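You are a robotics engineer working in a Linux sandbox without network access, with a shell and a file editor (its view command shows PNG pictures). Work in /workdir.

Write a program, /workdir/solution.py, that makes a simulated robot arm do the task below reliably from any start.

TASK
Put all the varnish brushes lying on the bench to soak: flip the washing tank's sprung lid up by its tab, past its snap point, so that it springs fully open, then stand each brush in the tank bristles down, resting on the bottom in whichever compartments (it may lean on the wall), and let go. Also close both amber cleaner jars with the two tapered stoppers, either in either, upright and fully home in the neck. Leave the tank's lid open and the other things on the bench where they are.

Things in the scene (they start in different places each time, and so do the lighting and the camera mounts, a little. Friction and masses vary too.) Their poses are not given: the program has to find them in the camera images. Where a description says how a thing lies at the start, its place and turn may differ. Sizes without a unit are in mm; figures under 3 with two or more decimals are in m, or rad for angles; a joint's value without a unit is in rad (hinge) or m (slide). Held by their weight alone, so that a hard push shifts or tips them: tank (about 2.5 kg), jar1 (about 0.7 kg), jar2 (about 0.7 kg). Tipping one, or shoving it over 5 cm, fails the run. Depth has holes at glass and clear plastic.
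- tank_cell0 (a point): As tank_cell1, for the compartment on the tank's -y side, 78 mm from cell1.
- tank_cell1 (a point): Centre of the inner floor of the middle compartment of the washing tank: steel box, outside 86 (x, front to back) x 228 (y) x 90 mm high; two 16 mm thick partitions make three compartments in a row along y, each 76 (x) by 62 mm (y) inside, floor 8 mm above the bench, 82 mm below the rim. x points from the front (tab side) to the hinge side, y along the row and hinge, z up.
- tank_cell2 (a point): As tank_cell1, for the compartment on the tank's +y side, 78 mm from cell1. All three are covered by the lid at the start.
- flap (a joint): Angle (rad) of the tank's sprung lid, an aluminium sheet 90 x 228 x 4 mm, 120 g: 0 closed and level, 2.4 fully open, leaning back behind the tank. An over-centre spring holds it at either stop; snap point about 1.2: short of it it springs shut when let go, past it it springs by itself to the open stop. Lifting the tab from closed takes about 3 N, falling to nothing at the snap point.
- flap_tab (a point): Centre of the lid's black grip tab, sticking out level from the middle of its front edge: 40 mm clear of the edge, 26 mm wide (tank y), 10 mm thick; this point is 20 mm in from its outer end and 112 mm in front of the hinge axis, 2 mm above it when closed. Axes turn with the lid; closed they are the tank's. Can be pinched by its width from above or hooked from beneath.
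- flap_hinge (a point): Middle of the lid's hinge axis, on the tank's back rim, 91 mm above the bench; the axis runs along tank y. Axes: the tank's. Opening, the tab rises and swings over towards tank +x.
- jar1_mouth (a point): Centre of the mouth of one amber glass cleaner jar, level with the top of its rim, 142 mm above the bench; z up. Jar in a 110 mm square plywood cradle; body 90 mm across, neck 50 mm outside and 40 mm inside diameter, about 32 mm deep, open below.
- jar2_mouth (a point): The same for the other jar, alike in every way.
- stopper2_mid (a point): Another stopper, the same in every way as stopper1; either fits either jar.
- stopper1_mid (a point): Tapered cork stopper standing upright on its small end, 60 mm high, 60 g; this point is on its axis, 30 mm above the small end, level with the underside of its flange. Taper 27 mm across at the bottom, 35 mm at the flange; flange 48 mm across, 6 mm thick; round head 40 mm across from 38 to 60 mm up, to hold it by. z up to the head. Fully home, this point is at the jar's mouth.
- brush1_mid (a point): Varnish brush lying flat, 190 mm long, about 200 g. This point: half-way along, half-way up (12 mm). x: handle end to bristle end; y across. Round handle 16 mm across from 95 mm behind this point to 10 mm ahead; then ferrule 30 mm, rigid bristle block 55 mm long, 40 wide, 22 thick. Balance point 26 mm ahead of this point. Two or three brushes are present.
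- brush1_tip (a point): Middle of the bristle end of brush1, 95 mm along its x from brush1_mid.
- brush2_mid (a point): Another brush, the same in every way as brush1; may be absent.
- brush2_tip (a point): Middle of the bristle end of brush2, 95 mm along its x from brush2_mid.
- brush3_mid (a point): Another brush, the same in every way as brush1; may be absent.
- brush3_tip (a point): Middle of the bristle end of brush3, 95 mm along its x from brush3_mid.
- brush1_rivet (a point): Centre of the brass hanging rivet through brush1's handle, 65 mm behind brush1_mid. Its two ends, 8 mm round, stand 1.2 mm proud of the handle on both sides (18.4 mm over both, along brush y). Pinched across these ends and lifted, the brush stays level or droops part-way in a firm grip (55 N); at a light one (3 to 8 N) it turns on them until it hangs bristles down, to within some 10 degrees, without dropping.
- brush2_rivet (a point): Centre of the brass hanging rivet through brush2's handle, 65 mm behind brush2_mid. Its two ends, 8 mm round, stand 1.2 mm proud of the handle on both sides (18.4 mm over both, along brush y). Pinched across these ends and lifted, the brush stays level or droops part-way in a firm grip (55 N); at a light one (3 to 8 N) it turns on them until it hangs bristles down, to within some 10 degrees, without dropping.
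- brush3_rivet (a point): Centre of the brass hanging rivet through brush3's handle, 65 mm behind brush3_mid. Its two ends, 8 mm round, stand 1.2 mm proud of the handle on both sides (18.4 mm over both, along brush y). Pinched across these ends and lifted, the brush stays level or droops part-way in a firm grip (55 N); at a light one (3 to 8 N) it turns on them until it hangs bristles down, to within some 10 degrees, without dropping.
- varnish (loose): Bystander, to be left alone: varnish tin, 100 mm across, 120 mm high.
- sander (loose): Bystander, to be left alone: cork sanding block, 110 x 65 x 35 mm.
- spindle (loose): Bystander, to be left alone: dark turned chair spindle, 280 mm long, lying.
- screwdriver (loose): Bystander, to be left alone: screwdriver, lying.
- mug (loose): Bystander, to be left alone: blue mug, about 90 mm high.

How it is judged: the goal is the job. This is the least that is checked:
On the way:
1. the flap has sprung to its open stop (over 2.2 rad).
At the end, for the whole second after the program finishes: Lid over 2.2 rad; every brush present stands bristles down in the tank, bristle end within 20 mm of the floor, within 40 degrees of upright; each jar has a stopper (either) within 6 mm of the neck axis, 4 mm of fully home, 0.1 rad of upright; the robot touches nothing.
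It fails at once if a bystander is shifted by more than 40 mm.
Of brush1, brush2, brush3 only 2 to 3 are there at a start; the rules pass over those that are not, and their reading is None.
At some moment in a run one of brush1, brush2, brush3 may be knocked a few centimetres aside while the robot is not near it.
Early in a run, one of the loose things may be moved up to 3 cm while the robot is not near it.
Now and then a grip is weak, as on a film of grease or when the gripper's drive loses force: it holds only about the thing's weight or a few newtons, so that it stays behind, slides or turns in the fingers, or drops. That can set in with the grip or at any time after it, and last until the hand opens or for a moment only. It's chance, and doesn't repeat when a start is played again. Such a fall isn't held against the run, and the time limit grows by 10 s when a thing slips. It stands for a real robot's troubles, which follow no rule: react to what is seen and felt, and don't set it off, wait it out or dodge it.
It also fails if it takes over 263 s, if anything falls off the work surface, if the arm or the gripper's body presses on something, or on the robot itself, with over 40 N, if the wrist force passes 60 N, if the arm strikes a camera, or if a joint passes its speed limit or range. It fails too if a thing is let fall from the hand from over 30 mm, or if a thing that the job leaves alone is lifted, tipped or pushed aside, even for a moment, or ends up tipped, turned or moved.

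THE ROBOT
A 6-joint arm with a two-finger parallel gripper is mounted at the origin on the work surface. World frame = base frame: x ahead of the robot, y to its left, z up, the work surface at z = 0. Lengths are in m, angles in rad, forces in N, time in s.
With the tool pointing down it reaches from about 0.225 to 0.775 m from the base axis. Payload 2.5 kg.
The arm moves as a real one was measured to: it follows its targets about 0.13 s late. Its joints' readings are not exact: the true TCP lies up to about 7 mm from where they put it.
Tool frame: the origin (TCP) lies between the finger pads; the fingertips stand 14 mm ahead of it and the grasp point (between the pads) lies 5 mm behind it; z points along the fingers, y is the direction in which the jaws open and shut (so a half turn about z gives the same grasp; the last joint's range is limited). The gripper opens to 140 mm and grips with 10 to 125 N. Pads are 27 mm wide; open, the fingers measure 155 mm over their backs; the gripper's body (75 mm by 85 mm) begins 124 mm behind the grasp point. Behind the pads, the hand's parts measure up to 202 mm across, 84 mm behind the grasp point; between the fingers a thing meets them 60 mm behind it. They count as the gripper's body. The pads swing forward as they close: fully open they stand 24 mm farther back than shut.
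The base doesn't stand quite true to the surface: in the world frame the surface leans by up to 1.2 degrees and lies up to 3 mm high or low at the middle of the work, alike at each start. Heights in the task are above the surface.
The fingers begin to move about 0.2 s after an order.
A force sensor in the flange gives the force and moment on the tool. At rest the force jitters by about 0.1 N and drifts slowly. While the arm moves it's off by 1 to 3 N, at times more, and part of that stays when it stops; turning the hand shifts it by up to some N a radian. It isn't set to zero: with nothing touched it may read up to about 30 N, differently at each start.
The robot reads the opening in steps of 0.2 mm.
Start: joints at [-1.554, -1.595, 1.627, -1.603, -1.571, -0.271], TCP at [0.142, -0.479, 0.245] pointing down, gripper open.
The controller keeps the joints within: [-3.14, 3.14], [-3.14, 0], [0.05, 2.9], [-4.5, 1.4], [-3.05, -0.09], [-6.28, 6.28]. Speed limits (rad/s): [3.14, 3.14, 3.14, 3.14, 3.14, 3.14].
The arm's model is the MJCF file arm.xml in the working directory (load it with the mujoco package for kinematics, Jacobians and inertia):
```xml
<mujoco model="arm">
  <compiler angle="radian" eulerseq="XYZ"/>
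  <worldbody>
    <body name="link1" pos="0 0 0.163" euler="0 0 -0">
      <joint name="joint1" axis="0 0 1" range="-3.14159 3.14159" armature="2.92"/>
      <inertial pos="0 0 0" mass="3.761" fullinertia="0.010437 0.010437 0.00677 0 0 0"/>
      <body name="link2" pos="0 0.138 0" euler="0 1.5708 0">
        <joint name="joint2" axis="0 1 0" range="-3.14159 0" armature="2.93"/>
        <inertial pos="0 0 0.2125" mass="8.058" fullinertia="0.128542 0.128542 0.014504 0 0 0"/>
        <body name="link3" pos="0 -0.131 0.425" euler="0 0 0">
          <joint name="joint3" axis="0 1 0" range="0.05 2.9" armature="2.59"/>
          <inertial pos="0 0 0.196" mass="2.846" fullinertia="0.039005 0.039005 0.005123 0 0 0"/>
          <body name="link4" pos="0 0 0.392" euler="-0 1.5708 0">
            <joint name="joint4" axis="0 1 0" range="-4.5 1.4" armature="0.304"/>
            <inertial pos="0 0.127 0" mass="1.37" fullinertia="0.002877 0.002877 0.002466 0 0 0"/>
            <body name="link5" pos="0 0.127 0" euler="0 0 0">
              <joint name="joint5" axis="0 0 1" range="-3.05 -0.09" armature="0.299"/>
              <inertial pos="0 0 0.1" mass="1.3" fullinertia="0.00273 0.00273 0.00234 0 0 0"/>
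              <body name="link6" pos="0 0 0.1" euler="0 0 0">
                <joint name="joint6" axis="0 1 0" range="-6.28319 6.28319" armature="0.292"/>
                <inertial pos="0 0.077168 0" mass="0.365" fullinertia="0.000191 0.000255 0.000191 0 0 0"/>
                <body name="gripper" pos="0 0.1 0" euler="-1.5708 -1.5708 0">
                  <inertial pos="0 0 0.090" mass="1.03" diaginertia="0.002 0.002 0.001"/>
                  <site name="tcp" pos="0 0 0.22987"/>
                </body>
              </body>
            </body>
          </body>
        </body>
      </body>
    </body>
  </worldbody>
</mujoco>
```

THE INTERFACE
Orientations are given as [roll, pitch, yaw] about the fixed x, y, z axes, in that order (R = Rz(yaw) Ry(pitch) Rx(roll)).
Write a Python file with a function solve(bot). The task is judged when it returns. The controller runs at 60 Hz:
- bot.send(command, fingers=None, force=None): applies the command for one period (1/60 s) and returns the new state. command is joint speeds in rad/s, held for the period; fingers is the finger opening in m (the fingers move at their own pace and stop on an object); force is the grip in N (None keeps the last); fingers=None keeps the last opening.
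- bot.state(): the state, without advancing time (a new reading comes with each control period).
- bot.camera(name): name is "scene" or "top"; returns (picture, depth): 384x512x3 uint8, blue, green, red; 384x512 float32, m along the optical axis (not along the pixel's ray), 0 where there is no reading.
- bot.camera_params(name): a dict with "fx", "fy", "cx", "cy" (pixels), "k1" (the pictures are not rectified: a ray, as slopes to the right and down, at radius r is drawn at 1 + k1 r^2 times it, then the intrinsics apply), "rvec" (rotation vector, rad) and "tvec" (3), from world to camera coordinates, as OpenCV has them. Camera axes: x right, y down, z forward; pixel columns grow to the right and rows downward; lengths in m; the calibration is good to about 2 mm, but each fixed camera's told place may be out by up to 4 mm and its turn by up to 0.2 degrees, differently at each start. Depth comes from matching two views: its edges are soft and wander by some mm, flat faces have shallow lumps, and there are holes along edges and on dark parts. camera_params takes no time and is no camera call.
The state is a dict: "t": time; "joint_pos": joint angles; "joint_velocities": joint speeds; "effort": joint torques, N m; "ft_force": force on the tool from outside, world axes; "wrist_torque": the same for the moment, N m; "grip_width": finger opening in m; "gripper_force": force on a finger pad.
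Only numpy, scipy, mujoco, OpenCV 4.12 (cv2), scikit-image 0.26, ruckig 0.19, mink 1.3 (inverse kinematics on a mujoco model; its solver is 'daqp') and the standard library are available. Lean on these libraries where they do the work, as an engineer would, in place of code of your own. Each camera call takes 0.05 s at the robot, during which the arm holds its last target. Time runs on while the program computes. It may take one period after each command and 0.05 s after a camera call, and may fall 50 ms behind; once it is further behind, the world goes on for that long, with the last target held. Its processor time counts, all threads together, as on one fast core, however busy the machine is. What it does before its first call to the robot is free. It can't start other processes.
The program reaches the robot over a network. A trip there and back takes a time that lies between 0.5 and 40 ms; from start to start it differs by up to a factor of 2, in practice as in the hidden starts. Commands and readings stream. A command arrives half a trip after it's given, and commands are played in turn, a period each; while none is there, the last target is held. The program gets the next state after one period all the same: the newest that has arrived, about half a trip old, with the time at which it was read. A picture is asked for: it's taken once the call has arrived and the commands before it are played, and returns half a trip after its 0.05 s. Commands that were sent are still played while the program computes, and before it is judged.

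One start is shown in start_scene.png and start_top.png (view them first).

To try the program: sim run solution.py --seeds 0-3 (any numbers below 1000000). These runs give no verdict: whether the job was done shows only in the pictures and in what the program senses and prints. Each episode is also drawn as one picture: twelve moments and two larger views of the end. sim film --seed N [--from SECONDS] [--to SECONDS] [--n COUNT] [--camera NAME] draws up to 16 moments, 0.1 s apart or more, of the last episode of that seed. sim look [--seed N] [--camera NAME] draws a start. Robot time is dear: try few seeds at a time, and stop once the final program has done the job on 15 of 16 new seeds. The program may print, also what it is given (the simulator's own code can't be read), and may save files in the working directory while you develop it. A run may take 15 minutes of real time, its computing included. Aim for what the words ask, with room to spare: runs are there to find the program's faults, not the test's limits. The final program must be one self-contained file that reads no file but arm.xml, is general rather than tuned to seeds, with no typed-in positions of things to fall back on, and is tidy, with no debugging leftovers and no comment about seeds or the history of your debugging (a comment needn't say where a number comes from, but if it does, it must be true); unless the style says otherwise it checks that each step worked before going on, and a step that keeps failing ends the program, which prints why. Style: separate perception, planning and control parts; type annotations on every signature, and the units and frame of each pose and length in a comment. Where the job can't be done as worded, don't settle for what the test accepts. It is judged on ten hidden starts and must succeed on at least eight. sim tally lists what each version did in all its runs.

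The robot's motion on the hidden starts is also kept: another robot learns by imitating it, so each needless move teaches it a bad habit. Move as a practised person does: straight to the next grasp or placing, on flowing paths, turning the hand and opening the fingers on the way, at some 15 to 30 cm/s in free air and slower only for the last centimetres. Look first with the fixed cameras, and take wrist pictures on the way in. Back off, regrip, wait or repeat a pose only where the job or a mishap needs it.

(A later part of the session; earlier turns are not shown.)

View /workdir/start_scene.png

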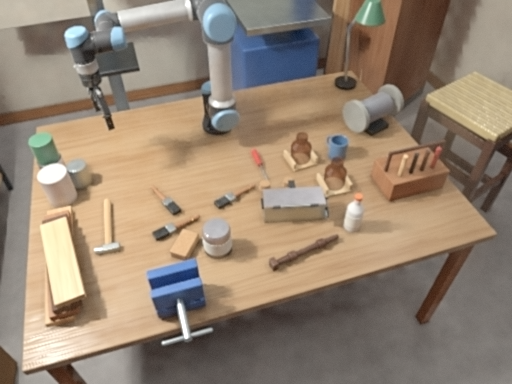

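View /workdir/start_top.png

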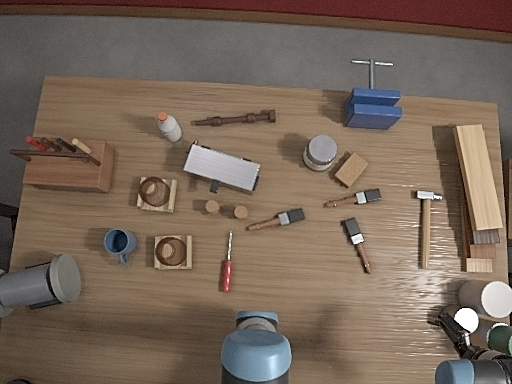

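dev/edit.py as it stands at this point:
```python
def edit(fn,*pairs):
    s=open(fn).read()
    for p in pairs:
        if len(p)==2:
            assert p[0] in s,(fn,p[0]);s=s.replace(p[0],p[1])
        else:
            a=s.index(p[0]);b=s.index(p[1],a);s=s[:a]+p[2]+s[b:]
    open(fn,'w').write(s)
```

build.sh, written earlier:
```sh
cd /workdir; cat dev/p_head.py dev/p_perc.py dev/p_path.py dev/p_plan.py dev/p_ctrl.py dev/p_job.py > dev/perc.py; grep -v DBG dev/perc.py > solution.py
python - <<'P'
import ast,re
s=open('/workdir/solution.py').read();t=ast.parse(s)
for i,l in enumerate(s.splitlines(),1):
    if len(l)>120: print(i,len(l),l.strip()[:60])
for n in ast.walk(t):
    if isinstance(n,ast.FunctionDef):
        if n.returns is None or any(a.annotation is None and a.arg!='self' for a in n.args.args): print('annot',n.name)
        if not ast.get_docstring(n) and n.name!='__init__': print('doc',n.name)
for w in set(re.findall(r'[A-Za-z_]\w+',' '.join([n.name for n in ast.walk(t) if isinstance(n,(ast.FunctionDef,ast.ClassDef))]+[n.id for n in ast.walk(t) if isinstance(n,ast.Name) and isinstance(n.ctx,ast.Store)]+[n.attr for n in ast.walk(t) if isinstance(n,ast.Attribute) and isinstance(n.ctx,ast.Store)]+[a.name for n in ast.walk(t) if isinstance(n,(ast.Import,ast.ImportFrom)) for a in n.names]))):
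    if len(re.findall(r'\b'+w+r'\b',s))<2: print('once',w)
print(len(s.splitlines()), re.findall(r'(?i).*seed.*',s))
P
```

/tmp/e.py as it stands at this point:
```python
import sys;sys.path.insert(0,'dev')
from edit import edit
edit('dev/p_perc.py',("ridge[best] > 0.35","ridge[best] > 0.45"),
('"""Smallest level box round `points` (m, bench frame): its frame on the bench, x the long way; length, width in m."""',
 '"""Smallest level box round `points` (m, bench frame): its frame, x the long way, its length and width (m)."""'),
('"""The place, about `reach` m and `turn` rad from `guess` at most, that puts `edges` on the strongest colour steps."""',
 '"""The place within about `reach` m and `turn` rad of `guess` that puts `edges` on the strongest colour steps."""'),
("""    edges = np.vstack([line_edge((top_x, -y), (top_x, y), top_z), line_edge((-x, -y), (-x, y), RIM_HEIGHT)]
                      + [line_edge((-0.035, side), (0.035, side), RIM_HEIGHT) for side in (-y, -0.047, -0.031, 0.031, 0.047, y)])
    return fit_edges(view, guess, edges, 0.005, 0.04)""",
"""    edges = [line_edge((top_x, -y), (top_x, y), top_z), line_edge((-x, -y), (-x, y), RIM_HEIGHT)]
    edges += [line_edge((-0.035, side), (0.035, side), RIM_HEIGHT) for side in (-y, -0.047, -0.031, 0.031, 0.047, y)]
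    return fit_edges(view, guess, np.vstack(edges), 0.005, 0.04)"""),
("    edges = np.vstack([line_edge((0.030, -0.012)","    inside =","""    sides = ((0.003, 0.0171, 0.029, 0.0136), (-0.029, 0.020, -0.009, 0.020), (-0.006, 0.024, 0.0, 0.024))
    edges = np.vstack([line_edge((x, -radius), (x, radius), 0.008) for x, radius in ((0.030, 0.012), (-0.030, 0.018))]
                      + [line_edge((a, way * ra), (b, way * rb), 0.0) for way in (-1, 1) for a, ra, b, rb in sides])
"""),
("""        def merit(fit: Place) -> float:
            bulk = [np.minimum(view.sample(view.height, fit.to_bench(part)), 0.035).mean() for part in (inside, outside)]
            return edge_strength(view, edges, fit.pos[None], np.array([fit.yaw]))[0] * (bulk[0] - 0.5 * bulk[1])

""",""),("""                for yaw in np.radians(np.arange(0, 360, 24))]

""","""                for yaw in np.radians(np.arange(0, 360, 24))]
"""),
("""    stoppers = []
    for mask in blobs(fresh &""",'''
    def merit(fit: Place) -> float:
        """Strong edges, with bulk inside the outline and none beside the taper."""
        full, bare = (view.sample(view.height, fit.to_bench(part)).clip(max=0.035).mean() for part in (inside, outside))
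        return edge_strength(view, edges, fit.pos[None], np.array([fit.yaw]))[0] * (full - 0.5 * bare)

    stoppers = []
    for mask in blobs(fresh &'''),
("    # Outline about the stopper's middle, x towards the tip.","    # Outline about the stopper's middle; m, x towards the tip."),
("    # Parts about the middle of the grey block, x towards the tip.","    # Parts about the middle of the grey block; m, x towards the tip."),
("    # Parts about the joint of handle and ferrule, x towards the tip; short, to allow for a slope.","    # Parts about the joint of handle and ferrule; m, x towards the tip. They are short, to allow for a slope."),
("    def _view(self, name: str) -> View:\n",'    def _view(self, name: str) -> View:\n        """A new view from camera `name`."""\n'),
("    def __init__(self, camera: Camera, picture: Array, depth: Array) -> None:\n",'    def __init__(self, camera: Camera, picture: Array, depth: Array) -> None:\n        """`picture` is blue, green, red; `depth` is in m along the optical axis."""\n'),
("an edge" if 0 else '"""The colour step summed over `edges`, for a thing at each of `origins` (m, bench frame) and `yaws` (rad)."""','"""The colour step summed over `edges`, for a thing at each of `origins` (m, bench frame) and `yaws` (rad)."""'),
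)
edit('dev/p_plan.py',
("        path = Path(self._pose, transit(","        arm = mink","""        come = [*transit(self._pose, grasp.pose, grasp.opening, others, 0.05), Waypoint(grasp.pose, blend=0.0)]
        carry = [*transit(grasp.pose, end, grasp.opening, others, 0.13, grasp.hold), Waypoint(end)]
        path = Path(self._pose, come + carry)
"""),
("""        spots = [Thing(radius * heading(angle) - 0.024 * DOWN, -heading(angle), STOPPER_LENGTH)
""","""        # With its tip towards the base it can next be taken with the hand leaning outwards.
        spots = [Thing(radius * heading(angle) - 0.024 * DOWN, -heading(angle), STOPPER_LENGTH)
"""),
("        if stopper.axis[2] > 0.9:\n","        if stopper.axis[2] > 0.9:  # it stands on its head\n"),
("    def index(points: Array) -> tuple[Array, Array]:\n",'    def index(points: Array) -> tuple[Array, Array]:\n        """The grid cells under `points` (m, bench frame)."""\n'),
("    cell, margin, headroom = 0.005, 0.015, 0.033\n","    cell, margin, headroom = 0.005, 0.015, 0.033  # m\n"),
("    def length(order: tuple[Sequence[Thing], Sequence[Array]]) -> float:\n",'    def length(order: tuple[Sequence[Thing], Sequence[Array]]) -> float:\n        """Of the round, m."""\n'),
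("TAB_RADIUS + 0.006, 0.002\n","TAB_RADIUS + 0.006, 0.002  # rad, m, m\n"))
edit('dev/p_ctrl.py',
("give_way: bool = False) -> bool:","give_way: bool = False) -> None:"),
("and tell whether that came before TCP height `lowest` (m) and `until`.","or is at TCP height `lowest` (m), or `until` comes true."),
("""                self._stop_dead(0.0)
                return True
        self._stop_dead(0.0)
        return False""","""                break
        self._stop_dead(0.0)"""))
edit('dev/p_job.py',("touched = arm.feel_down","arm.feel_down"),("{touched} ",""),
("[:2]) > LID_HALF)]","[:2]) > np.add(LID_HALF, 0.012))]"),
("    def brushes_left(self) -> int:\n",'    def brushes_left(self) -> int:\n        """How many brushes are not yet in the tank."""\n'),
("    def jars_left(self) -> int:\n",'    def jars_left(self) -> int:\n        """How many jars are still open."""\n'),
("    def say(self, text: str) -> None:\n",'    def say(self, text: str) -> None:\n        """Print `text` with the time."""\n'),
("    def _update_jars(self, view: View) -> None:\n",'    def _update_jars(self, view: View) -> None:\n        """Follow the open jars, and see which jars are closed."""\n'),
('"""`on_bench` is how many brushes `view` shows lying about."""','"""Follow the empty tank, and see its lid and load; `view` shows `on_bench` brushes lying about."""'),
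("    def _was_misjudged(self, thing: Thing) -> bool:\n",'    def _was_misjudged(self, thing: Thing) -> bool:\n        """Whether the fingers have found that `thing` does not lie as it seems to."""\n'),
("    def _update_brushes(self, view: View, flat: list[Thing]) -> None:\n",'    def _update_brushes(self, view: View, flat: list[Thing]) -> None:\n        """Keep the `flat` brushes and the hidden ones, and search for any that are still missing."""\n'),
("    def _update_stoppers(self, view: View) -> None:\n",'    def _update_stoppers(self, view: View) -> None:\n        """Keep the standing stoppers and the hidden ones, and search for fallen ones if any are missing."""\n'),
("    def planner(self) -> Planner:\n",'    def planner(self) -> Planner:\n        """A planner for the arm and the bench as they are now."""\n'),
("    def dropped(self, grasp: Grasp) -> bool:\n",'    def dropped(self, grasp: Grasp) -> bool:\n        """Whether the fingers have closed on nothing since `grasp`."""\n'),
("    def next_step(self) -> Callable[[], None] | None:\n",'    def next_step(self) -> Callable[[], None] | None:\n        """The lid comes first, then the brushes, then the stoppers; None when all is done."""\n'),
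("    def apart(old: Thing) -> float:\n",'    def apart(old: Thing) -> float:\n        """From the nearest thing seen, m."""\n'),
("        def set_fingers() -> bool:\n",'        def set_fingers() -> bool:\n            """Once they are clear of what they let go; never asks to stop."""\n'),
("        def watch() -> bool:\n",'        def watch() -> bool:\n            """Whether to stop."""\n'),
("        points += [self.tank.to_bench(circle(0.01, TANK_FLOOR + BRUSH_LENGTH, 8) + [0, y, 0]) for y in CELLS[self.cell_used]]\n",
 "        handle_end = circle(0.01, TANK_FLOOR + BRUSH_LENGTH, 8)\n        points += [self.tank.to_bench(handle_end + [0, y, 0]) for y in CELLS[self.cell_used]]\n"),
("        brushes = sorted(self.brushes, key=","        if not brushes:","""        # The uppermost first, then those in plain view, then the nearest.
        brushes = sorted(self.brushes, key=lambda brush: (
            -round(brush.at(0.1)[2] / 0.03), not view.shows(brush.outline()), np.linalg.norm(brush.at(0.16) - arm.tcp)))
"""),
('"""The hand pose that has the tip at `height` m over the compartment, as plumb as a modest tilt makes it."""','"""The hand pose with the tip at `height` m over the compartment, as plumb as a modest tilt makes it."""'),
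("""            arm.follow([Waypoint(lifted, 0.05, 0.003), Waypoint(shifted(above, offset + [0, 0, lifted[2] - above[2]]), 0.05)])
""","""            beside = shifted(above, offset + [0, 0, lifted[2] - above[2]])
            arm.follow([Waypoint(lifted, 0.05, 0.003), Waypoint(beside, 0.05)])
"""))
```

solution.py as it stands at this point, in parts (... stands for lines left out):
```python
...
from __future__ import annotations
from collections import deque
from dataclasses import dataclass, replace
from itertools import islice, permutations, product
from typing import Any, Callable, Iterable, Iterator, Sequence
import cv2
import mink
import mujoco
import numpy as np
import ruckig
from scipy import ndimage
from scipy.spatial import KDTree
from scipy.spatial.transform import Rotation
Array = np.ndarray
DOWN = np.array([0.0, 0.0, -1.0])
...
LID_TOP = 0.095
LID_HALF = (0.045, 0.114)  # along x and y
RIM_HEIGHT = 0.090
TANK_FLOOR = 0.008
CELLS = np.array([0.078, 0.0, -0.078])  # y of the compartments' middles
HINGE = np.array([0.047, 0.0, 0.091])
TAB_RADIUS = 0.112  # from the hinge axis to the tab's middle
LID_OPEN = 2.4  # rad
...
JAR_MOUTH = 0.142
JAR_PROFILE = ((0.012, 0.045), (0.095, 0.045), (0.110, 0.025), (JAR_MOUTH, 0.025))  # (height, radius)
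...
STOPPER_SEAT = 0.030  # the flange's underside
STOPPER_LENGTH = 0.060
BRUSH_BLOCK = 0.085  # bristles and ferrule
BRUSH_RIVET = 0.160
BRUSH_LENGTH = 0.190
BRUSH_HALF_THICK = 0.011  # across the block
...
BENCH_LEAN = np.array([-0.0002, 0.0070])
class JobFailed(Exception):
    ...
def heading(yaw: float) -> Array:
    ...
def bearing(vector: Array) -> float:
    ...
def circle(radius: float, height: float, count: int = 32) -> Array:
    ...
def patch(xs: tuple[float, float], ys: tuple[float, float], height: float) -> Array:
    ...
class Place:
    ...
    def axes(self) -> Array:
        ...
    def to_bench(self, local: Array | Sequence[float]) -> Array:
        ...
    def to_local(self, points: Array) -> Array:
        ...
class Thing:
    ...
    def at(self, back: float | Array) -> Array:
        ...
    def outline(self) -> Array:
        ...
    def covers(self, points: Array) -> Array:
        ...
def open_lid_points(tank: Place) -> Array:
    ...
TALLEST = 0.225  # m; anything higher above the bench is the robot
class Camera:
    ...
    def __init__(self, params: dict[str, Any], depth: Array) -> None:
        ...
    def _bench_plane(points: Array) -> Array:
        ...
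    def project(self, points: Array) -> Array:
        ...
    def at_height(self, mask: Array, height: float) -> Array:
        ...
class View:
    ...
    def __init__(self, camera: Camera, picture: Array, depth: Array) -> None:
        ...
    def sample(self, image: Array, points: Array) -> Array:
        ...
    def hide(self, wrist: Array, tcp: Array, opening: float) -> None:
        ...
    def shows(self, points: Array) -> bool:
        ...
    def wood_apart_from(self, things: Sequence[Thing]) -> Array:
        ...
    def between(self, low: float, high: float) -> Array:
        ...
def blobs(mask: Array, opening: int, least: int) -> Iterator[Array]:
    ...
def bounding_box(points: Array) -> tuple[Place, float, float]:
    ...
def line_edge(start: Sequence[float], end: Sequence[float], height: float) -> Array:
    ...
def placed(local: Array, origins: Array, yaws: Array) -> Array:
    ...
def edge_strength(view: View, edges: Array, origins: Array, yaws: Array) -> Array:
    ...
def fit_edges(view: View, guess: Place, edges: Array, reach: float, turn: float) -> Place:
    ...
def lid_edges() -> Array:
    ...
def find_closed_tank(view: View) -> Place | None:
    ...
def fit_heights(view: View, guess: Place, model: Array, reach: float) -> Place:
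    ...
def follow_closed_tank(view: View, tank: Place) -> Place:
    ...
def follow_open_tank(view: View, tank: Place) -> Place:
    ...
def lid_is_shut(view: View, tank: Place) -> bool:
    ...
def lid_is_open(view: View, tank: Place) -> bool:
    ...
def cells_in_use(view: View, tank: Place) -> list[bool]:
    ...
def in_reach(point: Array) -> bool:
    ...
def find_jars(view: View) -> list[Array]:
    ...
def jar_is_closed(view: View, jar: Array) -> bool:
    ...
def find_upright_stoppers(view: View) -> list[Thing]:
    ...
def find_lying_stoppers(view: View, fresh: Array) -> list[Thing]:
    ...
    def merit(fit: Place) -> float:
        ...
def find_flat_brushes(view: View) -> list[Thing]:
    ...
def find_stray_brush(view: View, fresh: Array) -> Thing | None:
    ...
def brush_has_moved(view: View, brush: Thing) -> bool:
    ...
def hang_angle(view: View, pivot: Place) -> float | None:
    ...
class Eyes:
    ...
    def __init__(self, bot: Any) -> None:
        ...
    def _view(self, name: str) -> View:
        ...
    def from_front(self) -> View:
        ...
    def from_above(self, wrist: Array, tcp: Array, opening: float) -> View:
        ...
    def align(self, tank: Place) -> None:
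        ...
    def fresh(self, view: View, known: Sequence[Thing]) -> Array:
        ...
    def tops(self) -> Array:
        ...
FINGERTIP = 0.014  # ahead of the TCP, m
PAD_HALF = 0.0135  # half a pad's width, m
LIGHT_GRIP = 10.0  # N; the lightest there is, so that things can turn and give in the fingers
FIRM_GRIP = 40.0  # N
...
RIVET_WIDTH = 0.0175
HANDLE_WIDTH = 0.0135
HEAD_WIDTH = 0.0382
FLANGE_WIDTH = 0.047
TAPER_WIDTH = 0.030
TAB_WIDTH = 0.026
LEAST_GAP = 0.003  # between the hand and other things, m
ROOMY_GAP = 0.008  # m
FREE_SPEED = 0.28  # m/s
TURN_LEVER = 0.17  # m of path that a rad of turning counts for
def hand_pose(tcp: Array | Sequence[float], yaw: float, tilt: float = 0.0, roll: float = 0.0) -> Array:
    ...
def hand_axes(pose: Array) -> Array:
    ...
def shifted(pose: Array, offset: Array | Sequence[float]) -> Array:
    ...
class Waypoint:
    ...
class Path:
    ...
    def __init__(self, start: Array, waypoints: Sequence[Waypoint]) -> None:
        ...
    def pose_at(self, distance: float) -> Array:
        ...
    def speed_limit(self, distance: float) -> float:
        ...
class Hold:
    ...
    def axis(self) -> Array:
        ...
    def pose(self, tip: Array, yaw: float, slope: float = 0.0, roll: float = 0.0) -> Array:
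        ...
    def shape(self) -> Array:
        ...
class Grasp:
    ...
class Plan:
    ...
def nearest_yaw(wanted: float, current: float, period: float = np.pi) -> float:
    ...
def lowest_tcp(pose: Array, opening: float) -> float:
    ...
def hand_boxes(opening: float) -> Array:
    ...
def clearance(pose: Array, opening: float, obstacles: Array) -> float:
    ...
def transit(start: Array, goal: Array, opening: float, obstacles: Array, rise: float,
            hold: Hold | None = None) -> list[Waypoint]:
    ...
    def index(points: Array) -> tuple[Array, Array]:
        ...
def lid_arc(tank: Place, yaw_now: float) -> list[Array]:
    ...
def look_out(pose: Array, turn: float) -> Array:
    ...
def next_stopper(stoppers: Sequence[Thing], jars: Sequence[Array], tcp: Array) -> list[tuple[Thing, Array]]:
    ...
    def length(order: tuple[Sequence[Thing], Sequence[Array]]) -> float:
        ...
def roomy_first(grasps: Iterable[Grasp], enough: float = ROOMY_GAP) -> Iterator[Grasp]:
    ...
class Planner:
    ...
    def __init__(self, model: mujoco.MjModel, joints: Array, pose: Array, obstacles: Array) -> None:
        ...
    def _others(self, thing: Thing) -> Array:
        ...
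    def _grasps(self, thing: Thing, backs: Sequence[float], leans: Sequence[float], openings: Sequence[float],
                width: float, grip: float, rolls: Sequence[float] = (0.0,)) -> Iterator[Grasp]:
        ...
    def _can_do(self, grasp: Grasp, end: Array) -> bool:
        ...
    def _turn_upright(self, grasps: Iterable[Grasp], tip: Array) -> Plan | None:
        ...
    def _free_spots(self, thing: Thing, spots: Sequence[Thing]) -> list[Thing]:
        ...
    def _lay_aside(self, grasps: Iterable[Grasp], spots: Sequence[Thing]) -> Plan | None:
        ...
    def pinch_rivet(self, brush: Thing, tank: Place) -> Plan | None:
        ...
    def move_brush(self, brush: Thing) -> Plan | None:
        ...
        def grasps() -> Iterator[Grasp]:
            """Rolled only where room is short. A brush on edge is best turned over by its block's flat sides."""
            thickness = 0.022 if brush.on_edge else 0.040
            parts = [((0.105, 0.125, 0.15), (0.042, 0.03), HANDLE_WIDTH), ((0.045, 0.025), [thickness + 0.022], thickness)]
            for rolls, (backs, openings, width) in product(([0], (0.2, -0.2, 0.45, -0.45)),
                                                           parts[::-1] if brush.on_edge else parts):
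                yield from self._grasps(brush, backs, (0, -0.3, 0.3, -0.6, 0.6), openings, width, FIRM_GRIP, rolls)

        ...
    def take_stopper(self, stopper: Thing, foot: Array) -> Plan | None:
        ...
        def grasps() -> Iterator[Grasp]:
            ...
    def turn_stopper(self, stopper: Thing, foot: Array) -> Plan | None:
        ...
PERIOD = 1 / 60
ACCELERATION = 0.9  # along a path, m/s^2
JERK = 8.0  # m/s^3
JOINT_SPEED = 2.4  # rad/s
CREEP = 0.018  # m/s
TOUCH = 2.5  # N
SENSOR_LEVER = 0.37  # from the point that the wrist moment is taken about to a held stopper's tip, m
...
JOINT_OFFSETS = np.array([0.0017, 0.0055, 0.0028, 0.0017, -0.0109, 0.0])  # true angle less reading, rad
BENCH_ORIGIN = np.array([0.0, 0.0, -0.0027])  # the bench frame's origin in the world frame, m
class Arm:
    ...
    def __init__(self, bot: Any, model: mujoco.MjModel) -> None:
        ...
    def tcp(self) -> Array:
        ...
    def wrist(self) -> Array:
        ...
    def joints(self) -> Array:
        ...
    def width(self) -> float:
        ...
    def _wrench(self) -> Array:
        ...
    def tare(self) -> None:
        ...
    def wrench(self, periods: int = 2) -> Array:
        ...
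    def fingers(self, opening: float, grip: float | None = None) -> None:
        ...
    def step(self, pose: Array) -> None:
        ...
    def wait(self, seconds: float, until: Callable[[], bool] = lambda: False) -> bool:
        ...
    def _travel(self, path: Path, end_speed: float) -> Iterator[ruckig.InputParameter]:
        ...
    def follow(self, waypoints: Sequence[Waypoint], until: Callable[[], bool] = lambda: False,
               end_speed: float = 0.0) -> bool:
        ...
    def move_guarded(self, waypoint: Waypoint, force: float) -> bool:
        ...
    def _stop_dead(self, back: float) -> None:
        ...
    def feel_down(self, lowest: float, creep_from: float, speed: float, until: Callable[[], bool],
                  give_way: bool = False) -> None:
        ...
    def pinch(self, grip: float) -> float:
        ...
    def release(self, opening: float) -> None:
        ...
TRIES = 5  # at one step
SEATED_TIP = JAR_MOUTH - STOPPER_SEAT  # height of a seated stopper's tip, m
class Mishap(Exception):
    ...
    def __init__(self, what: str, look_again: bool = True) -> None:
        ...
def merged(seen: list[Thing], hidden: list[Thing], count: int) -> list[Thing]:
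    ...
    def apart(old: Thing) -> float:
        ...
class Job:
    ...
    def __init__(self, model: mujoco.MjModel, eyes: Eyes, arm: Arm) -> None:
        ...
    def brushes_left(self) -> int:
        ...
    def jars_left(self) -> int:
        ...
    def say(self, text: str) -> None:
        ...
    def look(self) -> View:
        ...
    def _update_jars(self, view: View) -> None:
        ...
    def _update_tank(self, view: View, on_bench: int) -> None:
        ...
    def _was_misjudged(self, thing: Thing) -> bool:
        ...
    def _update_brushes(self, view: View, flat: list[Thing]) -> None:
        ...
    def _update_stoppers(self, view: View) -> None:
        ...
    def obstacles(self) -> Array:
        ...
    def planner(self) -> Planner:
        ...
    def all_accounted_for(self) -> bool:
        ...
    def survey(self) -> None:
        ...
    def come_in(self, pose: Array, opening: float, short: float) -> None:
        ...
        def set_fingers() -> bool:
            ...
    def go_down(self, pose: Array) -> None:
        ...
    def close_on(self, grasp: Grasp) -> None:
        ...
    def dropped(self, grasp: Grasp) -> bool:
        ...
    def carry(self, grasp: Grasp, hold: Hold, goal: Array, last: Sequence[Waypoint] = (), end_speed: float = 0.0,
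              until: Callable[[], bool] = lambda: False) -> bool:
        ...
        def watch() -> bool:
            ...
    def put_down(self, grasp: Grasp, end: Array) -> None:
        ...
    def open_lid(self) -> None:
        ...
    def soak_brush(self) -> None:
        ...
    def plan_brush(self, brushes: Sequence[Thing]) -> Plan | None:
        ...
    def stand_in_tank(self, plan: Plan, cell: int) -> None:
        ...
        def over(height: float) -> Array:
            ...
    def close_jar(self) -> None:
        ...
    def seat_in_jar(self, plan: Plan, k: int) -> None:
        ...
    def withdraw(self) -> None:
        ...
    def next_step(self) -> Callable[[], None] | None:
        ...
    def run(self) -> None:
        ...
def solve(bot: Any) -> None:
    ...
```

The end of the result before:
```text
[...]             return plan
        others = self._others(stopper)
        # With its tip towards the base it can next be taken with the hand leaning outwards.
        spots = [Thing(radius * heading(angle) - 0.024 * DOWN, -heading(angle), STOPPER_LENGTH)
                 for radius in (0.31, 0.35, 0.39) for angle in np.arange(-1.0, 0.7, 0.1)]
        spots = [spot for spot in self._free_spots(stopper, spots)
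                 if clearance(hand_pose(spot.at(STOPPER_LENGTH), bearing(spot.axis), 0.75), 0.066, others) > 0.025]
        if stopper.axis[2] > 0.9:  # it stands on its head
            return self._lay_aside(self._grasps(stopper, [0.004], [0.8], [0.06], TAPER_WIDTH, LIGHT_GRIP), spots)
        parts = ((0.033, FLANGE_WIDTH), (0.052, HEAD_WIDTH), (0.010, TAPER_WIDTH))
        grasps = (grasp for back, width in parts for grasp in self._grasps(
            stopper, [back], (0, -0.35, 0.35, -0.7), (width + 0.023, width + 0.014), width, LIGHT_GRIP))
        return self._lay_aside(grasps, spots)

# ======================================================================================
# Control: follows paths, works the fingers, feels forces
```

```bash
cd /workdir && cat > /tmp/e.py <<'E'
import sys;sys.path.insert(0,'dev')
from edit import edit
edit('dev/p_plan.py',("            thickness = 0.022 if","                yield from self._grasps(brush","""            across = 0.022 if brush.on_edge else 0.040  # the block, m
            handle = (0.105, 0.125, 0.15), (0.042, 0.03), HANDLE_WIDTH
            block = (0.045, 0.025), [across + 0.022], across
            parts = (block, handle) if brush.on_edge else (handle, block)
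            for rolls, (backs, openings, width) in product(([0], (0.2, -0.2, 0.45, -0.45)), parts):
"""))
E
python /tmp/e.py; bash dev/build.sh | grep -v once; sim run solution.py --seeds 1000-1003; sim look --seed 1000 --camera top
```

```text
1618 []
seed 1000: ran (36.83 s, 0.14 s of it while the program computed)
  peaks (forces smoothed over 0.04 s; joint_speed as a share of its limit): {'wrist_N': 7.28, 'joint_speed': 0.43}
  printed:
     19.5 s: the brush has moved
     23.1 s: the brush has moved
     26.7 s: the brush has moved
     30.3 s: the brush has moved
     33.9 s: the brush has moved
    Gave up: the brush has moved
seed 1001: ran (41.93 s, 0.15 s of it while the program computed)
  peaks (forces smoothed over 0.04 s; joint_speed as a share of its limit): {'wrist_N': 9.3, 'joint_speed': 0.33}
  printed:
     40.6 s: done: lid open, 2 brushes in the tank, both jars closed
seed 1002: ran (57.87 s, 0.18 s of it while the program computed)
  peaks (forces smoothed over 0.04 s; joint_speed as a share of its limit): {'wrist_N': 10.66, 'joint_speed': 0.39}
  printed:
     56.5 s: done: lid open, 3 brushes in the tank, both jars closed
seed 1003: ran (42.06 s, 0.12 s of it while the program computed)
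  peaks (forces smoothed over 0.04 s; joint_speed as a share of its limit): {'wrist_N': 9.43, 'joint_speed': 0.38}
  printed:
     40.7 s: done: lid open, 2 brushes in the tank, both jars closed
seed 1000 drawn, picture: /workdir/pics/film_200_1000.png
seed 1001 drawn, picture: /workdir/pics/film_200_1001.png
seed 1002 drawn, picture: /workdir/pics/film_200_1002.png
seed 1003 drawn, picture: /workdir/pics/film_200_1003.png
4 run
picture: /workdir/pics/look_1.png
```

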